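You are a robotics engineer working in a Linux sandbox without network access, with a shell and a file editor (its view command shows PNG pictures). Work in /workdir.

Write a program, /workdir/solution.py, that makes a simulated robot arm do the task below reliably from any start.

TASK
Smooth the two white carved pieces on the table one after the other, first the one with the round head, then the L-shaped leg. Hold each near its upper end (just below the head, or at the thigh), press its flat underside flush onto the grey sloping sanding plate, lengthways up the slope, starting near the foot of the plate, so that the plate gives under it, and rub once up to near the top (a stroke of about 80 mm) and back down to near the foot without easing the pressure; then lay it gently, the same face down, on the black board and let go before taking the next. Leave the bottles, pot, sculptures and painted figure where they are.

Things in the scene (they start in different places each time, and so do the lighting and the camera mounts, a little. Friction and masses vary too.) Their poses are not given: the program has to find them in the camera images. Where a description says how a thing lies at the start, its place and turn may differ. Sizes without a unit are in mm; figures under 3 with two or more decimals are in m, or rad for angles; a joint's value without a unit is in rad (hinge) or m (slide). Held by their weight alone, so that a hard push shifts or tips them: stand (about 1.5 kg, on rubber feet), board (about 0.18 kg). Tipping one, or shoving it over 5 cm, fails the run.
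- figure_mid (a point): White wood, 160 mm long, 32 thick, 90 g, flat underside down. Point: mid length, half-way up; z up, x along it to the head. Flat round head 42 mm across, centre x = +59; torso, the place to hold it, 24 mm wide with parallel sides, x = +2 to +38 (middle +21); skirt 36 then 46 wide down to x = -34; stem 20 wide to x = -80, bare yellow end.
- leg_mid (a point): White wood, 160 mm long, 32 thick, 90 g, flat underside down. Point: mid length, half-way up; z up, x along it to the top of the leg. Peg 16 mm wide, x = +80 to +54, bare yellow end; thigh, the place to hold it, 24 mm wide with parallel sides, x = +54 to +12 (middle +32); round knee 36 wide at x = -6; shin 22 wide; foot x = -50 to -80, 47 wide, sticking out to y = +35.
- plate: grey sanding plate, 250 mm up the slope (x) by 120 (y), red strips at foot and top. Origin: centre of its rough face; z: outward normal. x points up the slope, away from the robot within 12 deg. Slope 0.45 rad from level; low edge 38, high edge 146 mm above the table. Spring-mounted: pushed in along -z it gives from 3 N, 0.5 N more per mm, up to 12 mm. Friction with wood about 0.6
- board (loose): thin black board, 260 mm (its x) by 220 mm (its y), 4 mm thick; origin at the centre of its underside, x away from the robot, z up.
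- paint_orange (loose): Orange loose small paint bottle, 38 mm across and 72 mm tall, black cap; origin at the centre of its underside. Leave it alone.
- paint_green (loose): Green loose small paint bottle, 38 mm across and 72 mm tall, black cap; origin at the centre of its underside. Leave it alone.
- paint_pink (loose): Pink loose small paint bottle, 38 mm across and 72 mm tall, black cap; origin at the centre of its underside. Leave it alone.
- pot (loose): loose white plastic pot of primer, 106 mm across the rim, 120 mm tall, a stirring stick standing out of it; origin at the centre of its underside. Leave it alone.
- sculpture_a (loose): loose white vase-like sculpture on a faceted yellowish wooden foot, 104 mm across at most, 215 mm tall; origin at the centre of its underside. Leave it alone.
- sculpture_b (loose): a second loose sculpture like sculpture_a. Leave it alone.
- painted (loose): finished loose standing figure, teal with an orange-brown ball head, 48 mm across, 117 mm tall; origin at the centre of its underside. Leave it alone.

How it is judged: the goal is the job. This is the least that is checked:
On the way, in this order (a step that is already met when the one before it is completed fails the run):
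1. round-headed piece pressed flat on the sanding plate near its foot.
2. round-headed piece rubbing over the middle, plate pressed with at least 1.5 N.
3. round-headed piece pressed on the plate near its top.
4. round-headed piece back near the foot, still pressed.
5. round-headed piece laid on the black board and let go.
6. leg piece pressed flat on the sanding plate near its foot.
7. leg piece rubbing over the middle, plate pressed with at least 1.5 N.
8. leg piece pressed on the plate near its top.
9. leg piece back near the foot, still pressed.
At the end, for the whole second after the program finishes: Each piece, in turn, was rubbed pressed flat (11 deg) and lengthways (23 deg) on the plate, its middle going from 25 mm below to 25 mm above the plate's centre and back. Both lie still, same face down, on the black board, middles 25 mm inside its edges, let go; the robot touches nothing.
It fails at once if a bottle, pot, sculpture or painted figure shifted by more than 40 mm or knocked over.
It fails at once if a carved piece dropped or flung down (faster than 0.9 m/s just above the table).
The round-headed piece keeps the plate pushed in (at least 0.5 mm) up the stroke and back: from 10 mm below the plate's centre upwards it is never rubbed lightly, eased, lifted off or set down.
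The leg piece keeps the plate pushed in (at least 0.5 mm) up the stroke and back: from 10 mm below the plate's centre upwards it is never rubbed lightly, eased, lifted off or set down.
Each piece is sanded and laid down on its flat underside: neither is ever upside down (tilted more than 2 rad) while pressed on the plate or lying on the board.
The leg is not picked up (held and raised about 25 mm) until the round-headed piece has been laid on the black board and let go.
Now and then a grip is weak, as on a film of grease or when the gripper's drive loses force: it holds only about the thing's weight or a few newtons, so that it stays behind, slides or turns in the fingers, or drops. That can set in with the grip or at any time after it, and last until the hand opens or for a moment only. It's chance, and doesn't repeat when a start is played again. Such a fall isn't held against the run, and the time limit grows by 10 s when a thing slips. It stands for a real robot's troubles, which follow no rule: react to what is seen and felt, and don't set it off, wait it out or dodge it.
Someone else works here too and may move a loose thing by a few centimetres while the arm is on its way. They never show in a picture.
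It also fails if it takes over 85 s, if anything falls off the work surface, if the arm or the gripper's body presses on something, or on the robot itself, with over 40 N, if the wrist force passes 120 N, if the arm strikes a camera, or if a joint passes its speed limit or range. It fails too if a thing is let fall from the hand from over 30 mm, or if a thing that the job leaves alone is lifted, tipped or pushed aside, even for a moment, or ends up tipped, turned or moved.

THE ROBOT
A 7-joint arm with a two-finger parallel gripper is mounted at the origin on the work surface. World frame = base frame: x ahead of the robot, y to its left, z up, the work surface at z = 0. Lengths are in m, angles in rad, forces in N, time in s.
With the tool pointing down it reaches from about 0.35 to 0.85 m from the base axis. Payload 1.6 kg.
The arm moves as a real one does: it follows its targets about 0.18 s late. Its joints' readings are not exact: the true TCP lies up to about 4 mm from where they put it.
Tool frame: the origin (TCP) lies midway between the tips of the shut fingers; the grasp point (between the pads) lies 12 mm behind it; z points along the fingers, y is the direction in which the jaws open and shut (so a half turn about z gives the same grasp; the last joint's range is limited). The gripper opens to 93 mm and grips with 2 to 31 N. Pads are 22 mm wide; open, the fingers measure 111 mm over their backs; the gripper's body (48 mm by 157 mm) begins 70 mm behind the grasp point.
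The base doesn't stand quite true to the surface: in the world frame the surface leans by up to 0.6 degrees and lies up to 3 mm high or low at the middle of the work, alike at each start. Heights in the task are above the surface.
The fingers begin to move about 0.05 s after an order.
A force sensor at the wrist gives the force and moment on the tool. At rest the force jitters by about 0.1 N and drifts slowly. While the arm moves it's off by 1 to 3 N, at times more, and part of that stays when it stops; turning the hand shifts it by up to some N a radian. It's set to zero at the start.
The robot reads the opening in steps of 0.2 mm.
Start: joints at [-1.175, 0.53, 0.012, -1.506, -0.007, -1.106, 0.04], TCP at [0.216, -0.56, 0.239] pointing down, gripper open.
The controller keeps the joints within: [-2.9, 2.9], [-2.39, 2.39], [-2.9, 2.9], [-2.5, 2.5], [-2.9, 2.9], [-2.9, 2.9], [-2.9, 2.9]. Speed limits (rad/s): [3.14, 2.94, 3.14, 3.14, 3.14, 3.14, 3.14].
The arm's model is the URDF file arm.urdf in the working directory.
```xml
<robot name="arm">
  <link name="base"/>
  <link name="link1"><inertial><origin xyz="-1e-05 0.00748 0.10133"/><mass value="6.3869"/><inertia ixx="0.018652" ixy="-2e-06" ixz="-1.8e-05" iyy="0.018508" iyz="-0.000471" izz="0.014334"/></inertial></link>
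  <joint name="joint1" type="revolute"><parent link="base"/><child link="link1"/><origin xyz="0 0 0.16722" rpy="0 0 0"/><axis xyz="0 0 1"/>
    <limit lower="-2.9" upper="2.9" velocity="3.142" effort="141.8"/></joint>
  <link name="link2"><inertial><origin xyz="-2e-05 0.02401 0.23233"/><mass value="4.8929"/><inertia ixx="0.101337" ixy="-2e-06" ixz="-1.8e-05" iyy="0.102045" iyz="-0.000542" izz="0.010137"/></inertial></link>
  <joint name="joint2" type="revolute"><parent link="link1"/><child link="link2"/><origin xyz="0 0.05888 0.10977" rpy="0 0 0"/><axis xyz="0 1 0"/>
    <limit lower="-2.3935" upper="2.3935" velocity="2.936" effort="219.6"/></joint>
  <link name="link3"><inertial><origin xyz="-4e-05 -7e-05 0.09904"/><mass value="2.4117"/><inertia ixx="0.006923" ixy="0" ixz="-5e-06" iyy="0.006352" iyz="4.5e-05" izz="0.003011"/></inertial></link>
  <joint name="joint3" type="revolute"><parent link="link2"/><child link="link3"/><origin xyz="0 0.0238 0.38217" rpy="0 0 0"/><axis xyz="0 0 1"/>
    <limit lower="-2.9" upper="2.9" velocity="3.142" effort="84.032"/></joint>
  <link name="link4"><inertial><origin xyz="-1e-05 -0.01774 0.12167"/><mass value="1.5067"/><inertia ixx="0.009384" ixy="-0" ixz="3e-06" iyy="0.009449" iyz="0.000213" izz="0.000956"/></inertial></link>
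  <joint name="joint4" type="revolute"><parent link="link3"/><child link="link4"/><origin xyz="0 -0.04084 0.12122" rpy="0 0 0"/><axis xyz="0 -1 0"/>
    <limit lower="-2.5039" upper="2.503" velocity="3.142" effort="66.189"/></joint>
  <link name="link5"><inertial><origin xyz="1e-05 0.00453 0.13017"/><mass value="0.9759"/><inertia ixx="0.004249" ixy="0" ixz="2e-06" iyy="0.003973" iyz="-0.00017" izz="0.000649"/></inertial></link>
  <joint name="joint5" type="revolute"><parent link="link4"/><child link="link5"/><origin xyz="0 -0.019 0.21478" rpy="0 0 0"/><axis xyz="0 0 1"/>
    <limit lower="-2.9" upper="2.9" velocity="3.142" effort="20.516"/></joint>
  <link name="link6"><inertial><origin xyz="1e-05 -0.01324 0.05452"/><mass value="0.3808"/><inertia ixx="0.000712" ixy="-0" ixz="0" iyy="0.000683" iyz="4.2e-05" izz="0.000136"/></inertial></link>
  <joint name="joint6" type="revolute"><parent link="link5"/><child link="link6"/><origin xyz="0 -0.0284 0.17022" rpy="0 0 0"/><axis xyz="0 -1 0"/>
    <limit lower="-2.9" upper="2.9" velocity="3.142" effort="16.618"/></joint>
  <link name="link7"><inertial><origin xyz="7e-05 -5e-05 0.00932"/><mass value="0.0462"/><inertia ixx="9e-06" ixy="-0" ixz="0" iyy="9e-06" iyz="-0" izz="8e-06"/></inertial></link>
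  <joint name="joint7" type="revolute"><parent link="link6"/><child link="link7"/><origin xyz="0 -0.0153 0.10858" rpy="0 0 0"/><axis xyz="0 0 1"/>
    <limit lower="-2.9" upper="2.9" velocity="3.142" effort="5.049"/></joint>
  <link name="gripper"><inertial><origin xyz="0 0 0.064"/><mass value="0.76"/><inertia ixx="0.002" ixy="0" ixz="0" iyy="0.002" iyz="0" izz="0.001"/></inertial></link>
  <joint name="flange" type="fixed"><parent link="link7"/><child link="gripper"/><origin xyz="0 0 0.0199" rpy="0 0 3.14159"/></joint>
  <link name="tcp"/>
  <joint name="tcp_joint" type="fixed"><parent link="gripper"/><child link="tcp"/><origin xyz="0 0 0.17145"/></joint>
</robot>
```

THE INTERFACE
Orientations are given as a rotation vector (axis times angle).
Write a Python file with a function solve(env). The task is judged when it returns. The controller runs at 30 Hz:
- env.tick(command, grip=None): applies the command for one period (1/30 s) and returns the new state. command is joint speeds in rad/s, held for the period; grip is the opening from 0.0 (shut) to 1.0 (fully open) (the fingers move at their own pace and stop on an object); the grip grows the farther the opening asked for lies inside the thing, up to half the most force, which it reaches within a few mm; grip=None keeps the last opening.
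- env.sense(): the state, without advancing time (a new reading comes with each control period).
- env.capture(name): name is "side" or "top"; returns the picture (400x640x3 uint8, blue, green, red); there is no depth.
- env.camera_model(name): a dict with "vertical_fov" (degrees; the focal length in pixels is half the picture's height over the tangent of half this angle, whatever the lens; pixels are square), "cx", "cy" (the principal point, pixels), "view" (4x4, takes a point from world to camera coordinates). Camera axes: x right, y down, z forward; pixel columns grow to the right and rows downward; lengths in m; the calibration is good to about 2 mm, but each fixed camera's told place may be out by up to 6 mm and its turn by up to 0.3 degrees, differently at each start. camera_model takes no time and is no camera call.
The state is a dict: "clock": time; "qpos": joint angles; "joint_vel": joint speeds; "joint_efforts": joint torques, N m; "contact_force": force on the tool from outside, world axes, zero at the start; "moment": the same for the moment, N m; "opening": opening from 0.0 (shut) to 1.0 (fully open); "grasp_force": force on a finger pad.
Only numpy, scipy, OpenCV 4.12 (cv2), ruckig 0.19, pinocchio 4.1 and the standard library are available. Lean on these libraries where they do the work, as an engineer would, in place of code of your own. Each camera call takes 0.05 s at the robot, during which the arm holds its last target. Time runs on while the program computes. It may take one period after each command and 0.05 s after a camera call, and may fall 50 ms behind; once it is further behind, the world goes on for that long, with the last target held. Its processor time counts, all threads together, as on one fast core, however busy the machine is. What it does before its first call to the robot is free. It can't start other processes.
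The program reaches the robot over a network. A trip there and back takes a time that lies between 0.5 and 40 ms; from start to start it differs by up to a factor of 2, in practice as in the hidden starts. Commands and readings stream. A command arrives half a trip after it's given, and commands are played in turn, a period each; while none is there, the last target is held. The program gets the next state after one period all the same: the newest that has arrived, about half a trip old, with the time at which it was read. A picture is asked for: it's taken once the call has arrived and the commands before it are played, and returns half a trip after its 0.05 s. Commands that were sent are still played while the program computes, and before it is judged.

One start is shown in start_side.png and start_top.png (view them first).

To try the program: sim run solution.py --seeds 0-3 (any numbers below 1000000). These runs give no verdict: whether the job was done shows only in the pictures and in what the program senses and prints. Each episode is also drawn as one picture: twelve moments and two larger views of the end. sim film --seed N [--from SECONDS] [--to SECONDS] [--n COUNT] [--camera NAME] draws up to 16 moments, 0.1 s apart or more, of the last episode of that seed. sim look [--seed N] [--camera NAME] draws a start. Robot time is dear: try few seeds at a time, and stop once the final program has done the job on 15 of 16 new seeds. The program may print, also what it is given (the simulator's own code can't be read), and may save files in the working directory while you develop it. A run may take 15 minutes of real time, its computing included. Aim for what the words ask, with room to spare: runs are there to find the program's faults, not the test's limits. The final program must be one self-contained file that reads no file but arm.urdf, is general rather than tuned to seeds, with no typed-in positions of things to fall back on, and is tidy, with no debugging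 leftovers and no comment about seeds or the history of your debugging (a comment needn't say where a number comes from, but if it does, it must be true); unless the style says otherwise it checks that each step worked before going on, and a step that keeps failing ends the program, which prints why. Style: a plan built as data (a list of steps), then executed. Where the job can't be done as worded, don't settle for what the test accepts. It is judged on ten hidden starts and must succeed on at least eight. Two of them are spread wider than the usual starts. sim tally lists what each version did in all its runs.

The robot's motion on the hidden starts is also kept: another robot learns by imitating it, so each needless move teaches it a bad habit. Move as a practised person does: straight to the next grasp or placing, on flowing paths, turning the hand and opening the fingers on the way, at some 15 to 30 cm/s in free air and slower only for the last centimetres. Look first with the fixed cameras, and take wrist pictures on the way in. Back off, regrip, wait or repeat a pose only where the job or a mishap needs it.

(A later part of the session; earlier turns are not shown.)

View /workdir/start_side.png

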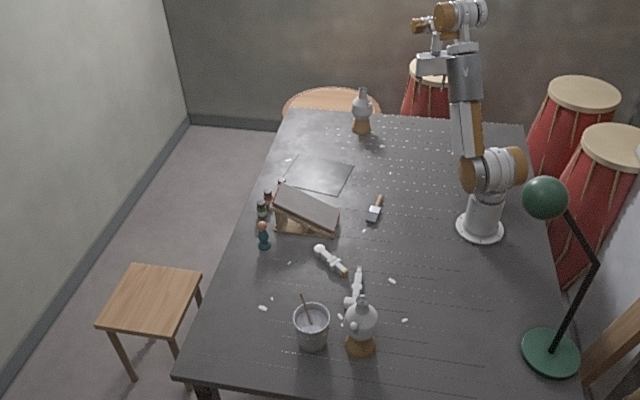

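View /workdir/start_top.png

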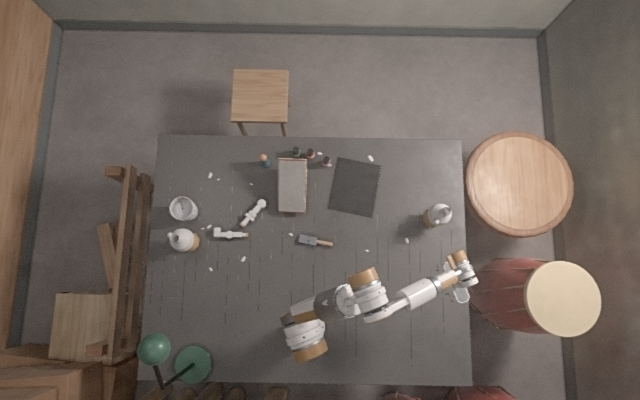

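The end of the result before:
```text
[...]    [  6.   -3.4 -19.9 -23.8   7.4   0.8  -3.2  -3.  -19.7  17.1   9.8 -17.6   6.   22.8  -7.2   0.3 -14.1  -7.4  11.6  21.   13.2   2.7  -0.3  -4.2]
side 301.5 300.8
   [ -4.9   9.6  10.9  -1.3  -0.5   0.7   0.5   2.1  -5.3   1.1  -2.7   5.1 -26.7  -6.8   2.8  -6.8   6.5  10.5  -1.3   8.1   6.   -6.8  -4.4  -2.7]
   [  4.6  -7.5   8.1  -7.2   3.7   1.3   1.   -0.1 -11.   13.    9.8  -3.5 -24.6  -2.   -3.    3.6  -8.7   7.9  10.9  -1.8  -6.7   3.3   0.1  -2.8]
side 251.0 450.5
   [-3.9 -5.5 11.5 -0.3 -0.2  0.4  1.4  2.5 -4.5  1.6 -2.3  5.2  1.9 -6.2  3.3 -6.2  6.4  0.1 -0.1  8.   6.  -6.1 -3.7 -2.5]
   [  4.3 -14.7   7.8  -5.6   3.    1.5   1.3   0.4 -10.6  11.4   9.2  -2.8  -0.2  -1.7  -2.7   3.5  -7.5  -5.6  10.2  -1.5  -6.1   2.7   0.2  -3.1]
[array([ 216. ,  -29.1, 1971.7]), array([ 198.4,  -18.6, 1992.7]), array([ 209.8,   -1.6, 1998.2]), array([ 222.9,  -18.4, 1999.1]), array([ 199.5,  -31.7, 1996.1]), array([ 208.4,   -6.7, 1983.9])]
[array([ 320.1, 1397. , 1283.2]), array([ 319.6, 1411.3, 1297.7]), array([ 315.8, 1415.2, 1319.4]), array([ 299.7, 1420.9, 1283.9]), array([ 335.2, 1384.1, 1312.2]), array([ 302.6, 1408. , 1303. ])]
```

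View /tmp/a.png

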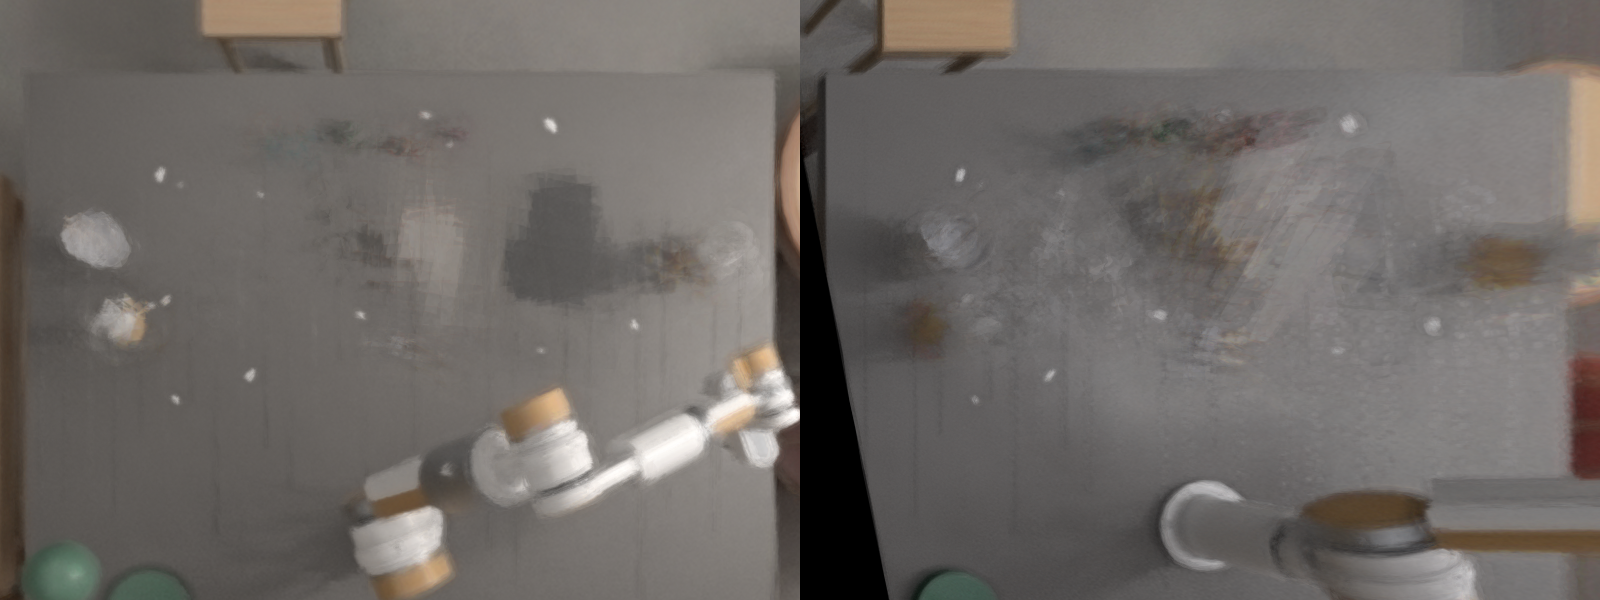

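```bash
cd /workdir; cat > grab2.txt <<'E'
E
rm grab2.txt; mkdir -p dev; cat > dev/truth.py <<'E'
# development only: reference camera poses from the fixed shavings, to grade the self-calibration
import pickle,cv2,numpy as np
from scipy.optimize import least_squares
from scipy.spatial.transform import Rotation as Ro
CH=np.array([[800,-300],[700,480],[420,80],[400,-470],[300,300],[250,450],[820,-50],[660,280]])/1000
def K(m):
    f=200/np.tan(np.radians(m['vertical_fov'])/2); return np.array([[f,0,m['cx']],[0,f,m['cy']],[0,0,1]])
def Pm(m,e=np.zeros(6)):
    T=np.eye(4); T[:3,:3]=Ro.from_rotvec(e[3:]).as_matrix(); T[:3,3]=e[:3]
    return K(m)@(T@m['view'])[:3]
def pr(P,X):
    h=np.asarray(X)@P[:,:3].T+P[:,3]; return h[...,:2]/h[...,2:]
def truth(d,n):
    g=np.mean(d[n],0).mean(2).astype(np.float32); m=d[n+'_m']; X=np.c_[CH,np.full(len(CH),.001)]
    dog=cv2.GaussianBlur(g,(0,0),1.2)-cv2.GaussianBlur(g,(0,0),4)
    u0=pr(Pm(m),X); best=max(((sum(min(25,dog[int(round(v+dy)),int(round(u+dx))]) for u,v in u0),dx,dy) for dx in np.arange(-5,5.1,.5) for dy in np.arange(-5,5.1,.5)))
    U=[];XX=[]
    for u,x in zip(u0+best[1:],X):
        c,r=np.round(u).astype(int); w=dog[r-4:r+5,c-4:c+5]
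        if w[2:7,2:7].max()<10: continue
        w=np.clip(w-.3*w[2:7,2:7].max(),0,None); yy,xx=np.mgrid[-4:5,-4:5]
        U.append([c+(w*xx).sum()/w.sum(),r+(w*yy).sum()/w.sum()]); XX.append(x)
    f=lambda e: np.r_[(pr(Pm(m,e),XX)-U).ravel()/.15,e[:3]/.0035,e[3:]/.003]
    s=least_squares(f,np.zeros(6),loss='cauchy',f_scale=2,x_scale=.003)
    return Pm(m,s.x),s.x
def load(s):
    d=pickle.load(open(f'/workdir/data/s{s}.pkl','rb'))
    for n in('top','side'): d[n+'_P'],d[n+'_e']=truth(d,n)
    return d
def view(im,P,O,ex,ey,n,res):
    A=np.c_[np.r_[np.array(ex)*res,0],np.r_[np.array(ey)*res,0],np.r_[np.array(O)-np.array(ex)*res*n[0]/2-np.array(ey)*res*n[1]/2,1]]
    return cv2.warpPerspective(im,P@A,n,flags=cv2.INTER_CUBIC|cv2.WARP_INVERSE_MAP)
E
cat > /tmp/d.py <<'E'
import sys; sys.path.insert(0,'/workdir/dev')
from truth import *
np.set_printoptions(precision=1,suppress=True,linewidth=200)
S=[load(s) for s in range(24)]
for n in('top','side'):
    e=np.array([d[n+'_e'] for d in S]); print(n,e.std(0)*1000)
b=np.mean([view(np.mean(d['side'],0).astype(np.float32),d['side_P'],(0,0,0.0),(-1,0,0),(0,1,0),(600,600),.0005) for d in S],0)
o=[np.clip(b,0,255).astype(np.uint8)]
for d in S[:5]: o.append(view(d['side'][0],d['side_P'],(0,0,0.0),(-1,0,0),(0,1,0),(600,600),.0005))
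for im in o:
    for r in (140,160,180): 
        for a in np.arange(0,6.28,.2): cv2.circle(im,(int(300+r*np.cos(a)),int(300+r*np.sin(a))),1,(0,0,255),-1)
cv2.imwrite('/tmp/a.png',np.vstack([np.hstack(o[:3]),np.hstack(o[3:])]))
E
python3 /tmp/d.py
```

View /tmp/a.png

```text
top [1.2 1.  2.3 1.9 2.2 2.7]
side [1.8 2.2 2.2 2.4 2.4 2.1]
```

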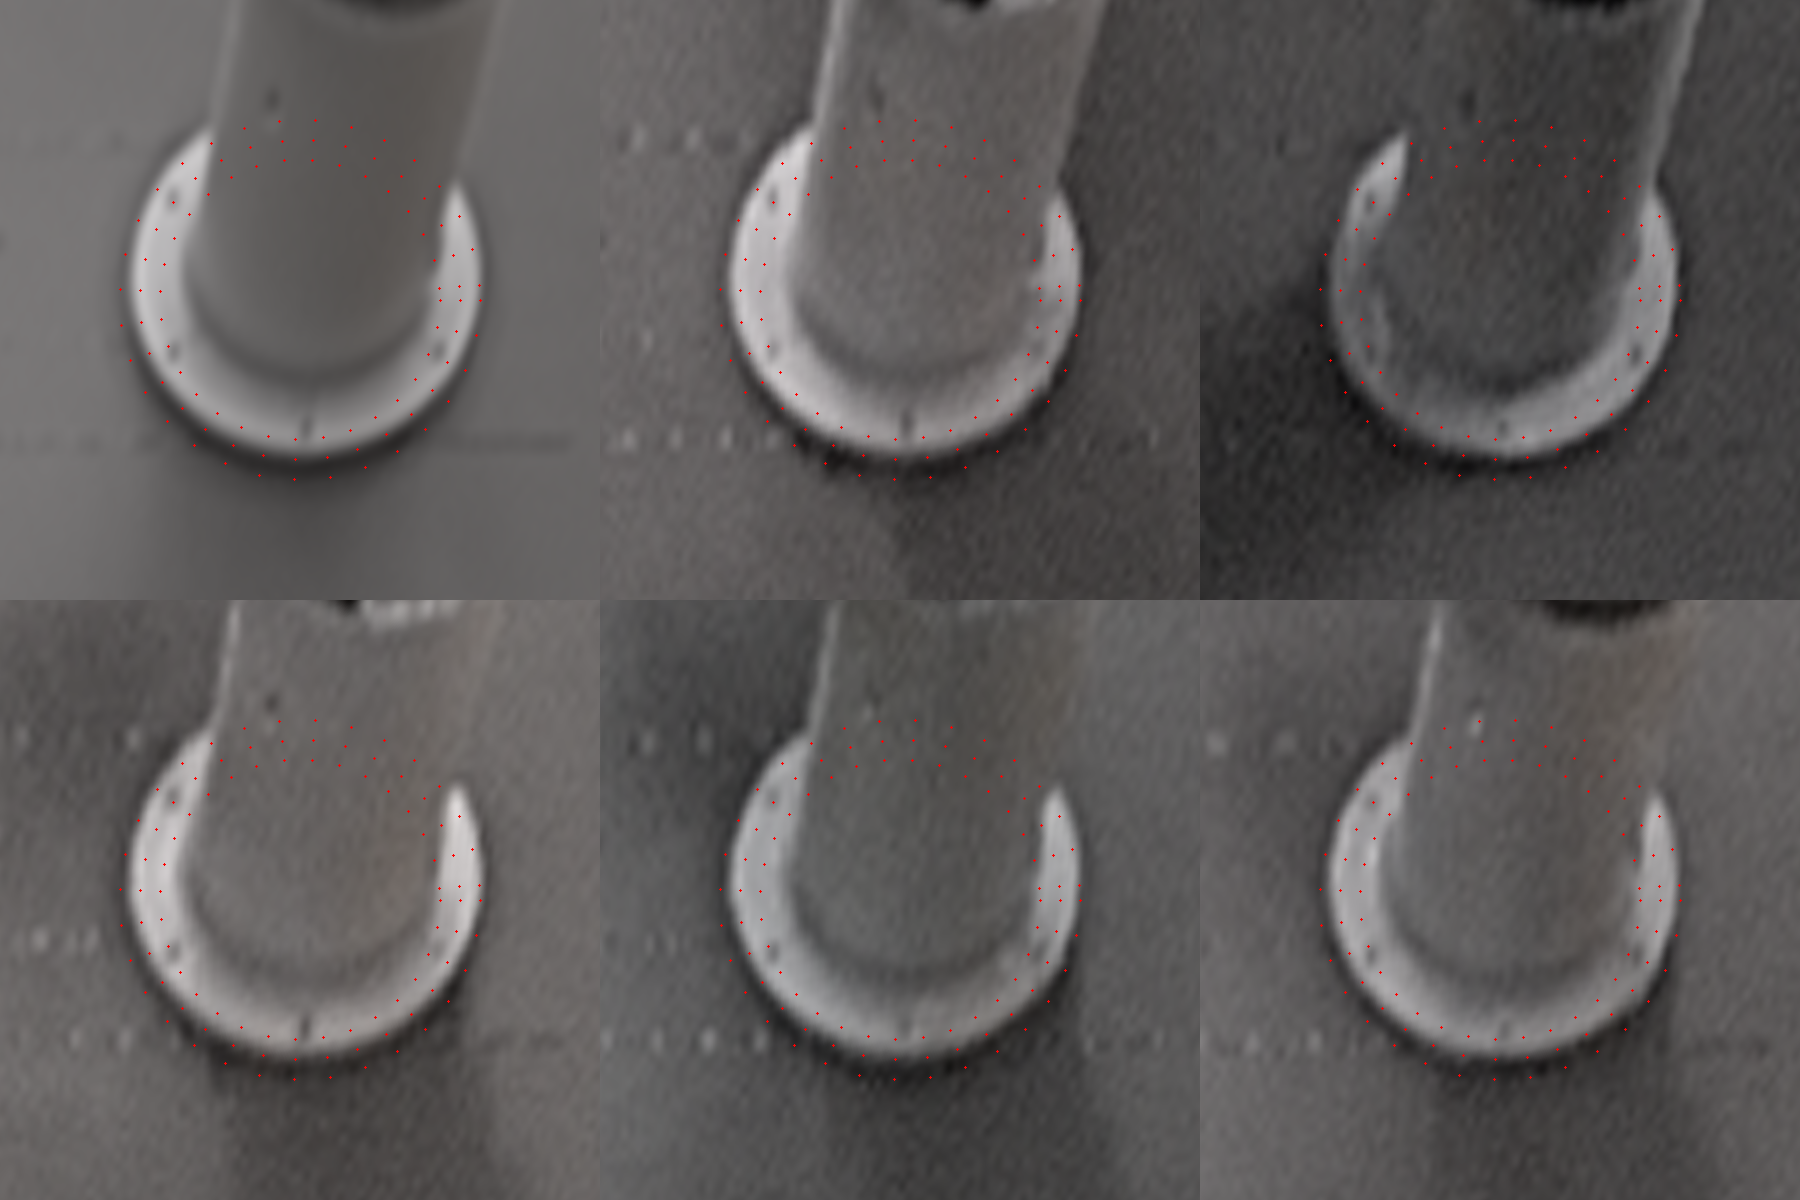

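```bash
cd /workdir; cat > /tmp/e.py <<'E'
import sys,time; sys.path.insert(0,'/workdir/dev')
from truth import *
from scipy.optimize import minimize
from scipy.ndimage import map_coordinates
np.set_printoptions(precision=1,suppress=True,linewidth=200)
SH=dict(fig=([(2,42,-12,12),(-16,2,-18,18),(-34,-16,-23,23),(-80,-34,-10,10)],[(59,0,21)]),
 leg=([(54,80,-8,8),(8,54,-12,12),(-50,-20,-11,11),(-80,-50,-12,35)],[(-6,0,18)]))
def sd(sh,x,y):
    d=np.full(x.shape,1e3)
    for x0,x1,y0,y1 in sh[0]: d=np.minimum(d,np.maximum(np.maximum(x0-x,x-x1),np.maximum(y0-y,y-y1)))
    for cx,cy,r in sh[1]: d=np.minimum(d,np.hypot(x-cx,y-cy)-r)
    return d
S=[load(s) for s in range(24)]
res={}
for si,d in enumerate(S):
    im=np.mean(d['top'],0).astype(np.float32); g=im.mean(2)
    R=view(g,d['top_P'],(.55,.3,.032),(1,0,0),(0,1,0),(150,150),.004)
    bg=np.median(R); W=np.clip((R-bg-15)/45,0,1)
    yy,xx=np.mgrid[-24:25,-24:25]*4.
    for k,sh in SH.items():
        best=(-9,)
        for a in np.radians(np.arange(0,360,6)):
            c,s=np.cos(a),np.sin(a); D=sd(sh,c*xx+s*yy,-s*xx+c*yy); i=D<0; o=(D>3)&(D<12)
            sc=cv2.filter2D(W,-1,(i/i.sum()-o/o.sum()).astype(np.float32)); _,m,_,l=cv2.minMaxLoc(sc)
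            best=max(best,(m,.55+(l[0]-75)*.004,.3+(l[1]-75)*.004,a))
        Y,X=np.mgrid[-45:46:1.5,-92:93:1.5]; D=sd(sh,X,Y); k_=D<9; X,Y,D=X[k_]/1e3,Y[k_]/1e3,D[k_]; T=1/(1+np.exp(D/1.5)); T-=T.mean()
        def f(p):
            c,s=np.cos(p[2]/50),np.sin(p[2]/50); u=pr(d['top_P'],np.c_[p[0]/1e3+c*X-s*Y,p[1]/1e3+s*X+c*Y,X*0+.032]); v=map_coordinates(g,u.T[::-1],order=1)
            return -np.corrcoef(v,T)[0,1]
        p0=np.array([best[1]*1e3,best[2]*1e3,best[3]*50]); r=minimize(f,p0,method='Nelder-Mead',options=dict(initial_simplex=p0+np.r_[np.zeros((1,3)),2*np.eye(3)],xatol=.05))
        res[si,k]=r.x/[1e3,1e3,50]; print(si,k,round(best[0],2),round(r.fun,2),r.x[:2],round(np.degrees(r.x[2]/50)))
pickle.dump(res,open('data/poses.pkl','wb'))
rows=[]
for k,sh in SH.items():
  r=[]
  for n in('top','side'):
    A=[]
    for si,d in enumerate(S):
        x,y,a=res[si,k]; A.append(view(np.mean(d[n],0).astype(np.float32),d[n+'_P'],(x,y,.032),(np.cos(a),np.sin(a),0),(np.sin(a),-np.cos(a),0),(800,480),.00025))
    im=np.clip(np.median(A,0)*1.2,0,255).astype(np.uint8); Y,X=np.mgrid[:480,:800]; D=sd(sh,(X-400)/4,-(Y-240)/4); im[(abs(D)<.2)&((X+Y)%4==0)]=(0,0,255); r.append(im)
  rows.append(np.hstack(r))
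cv2.imwrite('/tmp/a.png',np.vstack(rows))
r=[]
for k in SH:
  for si in (0,3,5,7,8,11):
    x,y,a=res[si,k]; d=S[si]; u=pr(d['side_P'],[x,y,.016]).astype(int); r.append(cv2.resize(np.mean(d['side'],0).astype(np.uint8)[u[1]-32:u[1]+32,u[0]-32:u[0]+32],None,fx=7,fy=7,interpolation=cv2.INTER_CUBIC))
cv2.imwrite('/tmp/b.png',np.vstack([np.hstack(r[i:i+4]) for i in (0,4,8)]))
E
python3 /tmp/e.py
```

View /tmp/a.png

View /tmp/b.png

```text
0 fig 0.96 -0.96 [471.  328.9] 90
0 leg 0.93 -0.97 [460.2 117.2] 304
1 fig 0.92 -0.96 [619.5 284.9] 357
1 leg 0.93 -0.94 [448.2 433.2] 113
2 fig 0.95 -0.97 [501.7 302.5] 223
2 leg 0.95 -0.97 [385.7 299.5] 235
3 fig 0.95 -0.96 [545.4 304.9] 239
3 leg 0.92 -0.97 [591.5 204.7] 37
4 fig 0.88 -0.91 [642.6 157.6] 309
4 leg 0.93 -0.96 [431.  381.1] 134
5 fig 0.95 -0.97 [528.3 330. ] 71
5 leg 0.96 -0.95 [554.3 146.9] 326
6 fig 0.89 -0.96 [420.1 487.2] 236
6 leg 0.93 -0.97 [554.8 286.1] 66
7 fig 0.96 -0.96 [649.1 275. ] 221
7 leg 0.96 -0.97 [523.3 404.3] 43
8 fig 0.97 -0.96 [438.  384.2] 209
8 leg 0.96 -0.97 [462.1 224.3] 203
9 fig 0.92 -0.97 [528.2 457.2] 244
9 leg 0.92 -0.98 [403.6 275. ] 37
10 fig 0.94 -0.95 [604.2 292.7] 341
10 leg 0.89 -0.96 [469.9 466.8] 231
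11 fig 0.94 -0.96 [594.5 165.7] 290
11 leg 0.95 -0.96 [616.  348.6] 233
12 fig 0.95 -0.97 [626.1 325.8] 217
12 leg 0.84 -0.94 [446.9 476.8] 122
13 fig 0.89 -0.94 [552.8 106.6] 333
13 leg 0.87 -0.95 [471.7 501.9] 116
14 fig 0.95 -0.96 [547.9 187.3] 193
14 leg 0.9 -0.92 [542.2 424.9] 351
15 fig 0.95 -0.95 [615.5 208.2] 143
15 leg 0.87 -0.97 [420.5 436.5] 225
16 fig 0.91 -0.95 [520.4 183.5] 298
16 leg 0.89 -0.96 [417.  374.6] 65
17 fig 0.91 -0.96 [516.9 205.4] 8
17 leg 0.91 -0.96 [364.7 355.5] 195
18 fig 0.94 -0.95 [491.6 139.9] 164
18 leg 0.92 -0.97 [530.1 282.9] 39
19 fig 0.92 -0.97 [544.2 125.7] 191
19 leg 0.94 -0.95 [406.  413.4] 174
20 fig 0.94 -0.96 [467.9 364.7] 200
20 leg 0.85 -0.91 [651.8 135.8] 13
21 fig 0.91 -0.95 [592.4 317.3] 154
21 leg 0.94 -0.96 [609.  106.7] 240
22 fig 0.95 -0.97 [571.8 320.2] 318
22 leg 0.94 -0.96 [478.8 427.7] 253
23 fig 0.96 -0.96 [617.9 127.4] 19
23 leg 0.91 -0.96 [441.1 310.9] 315
```

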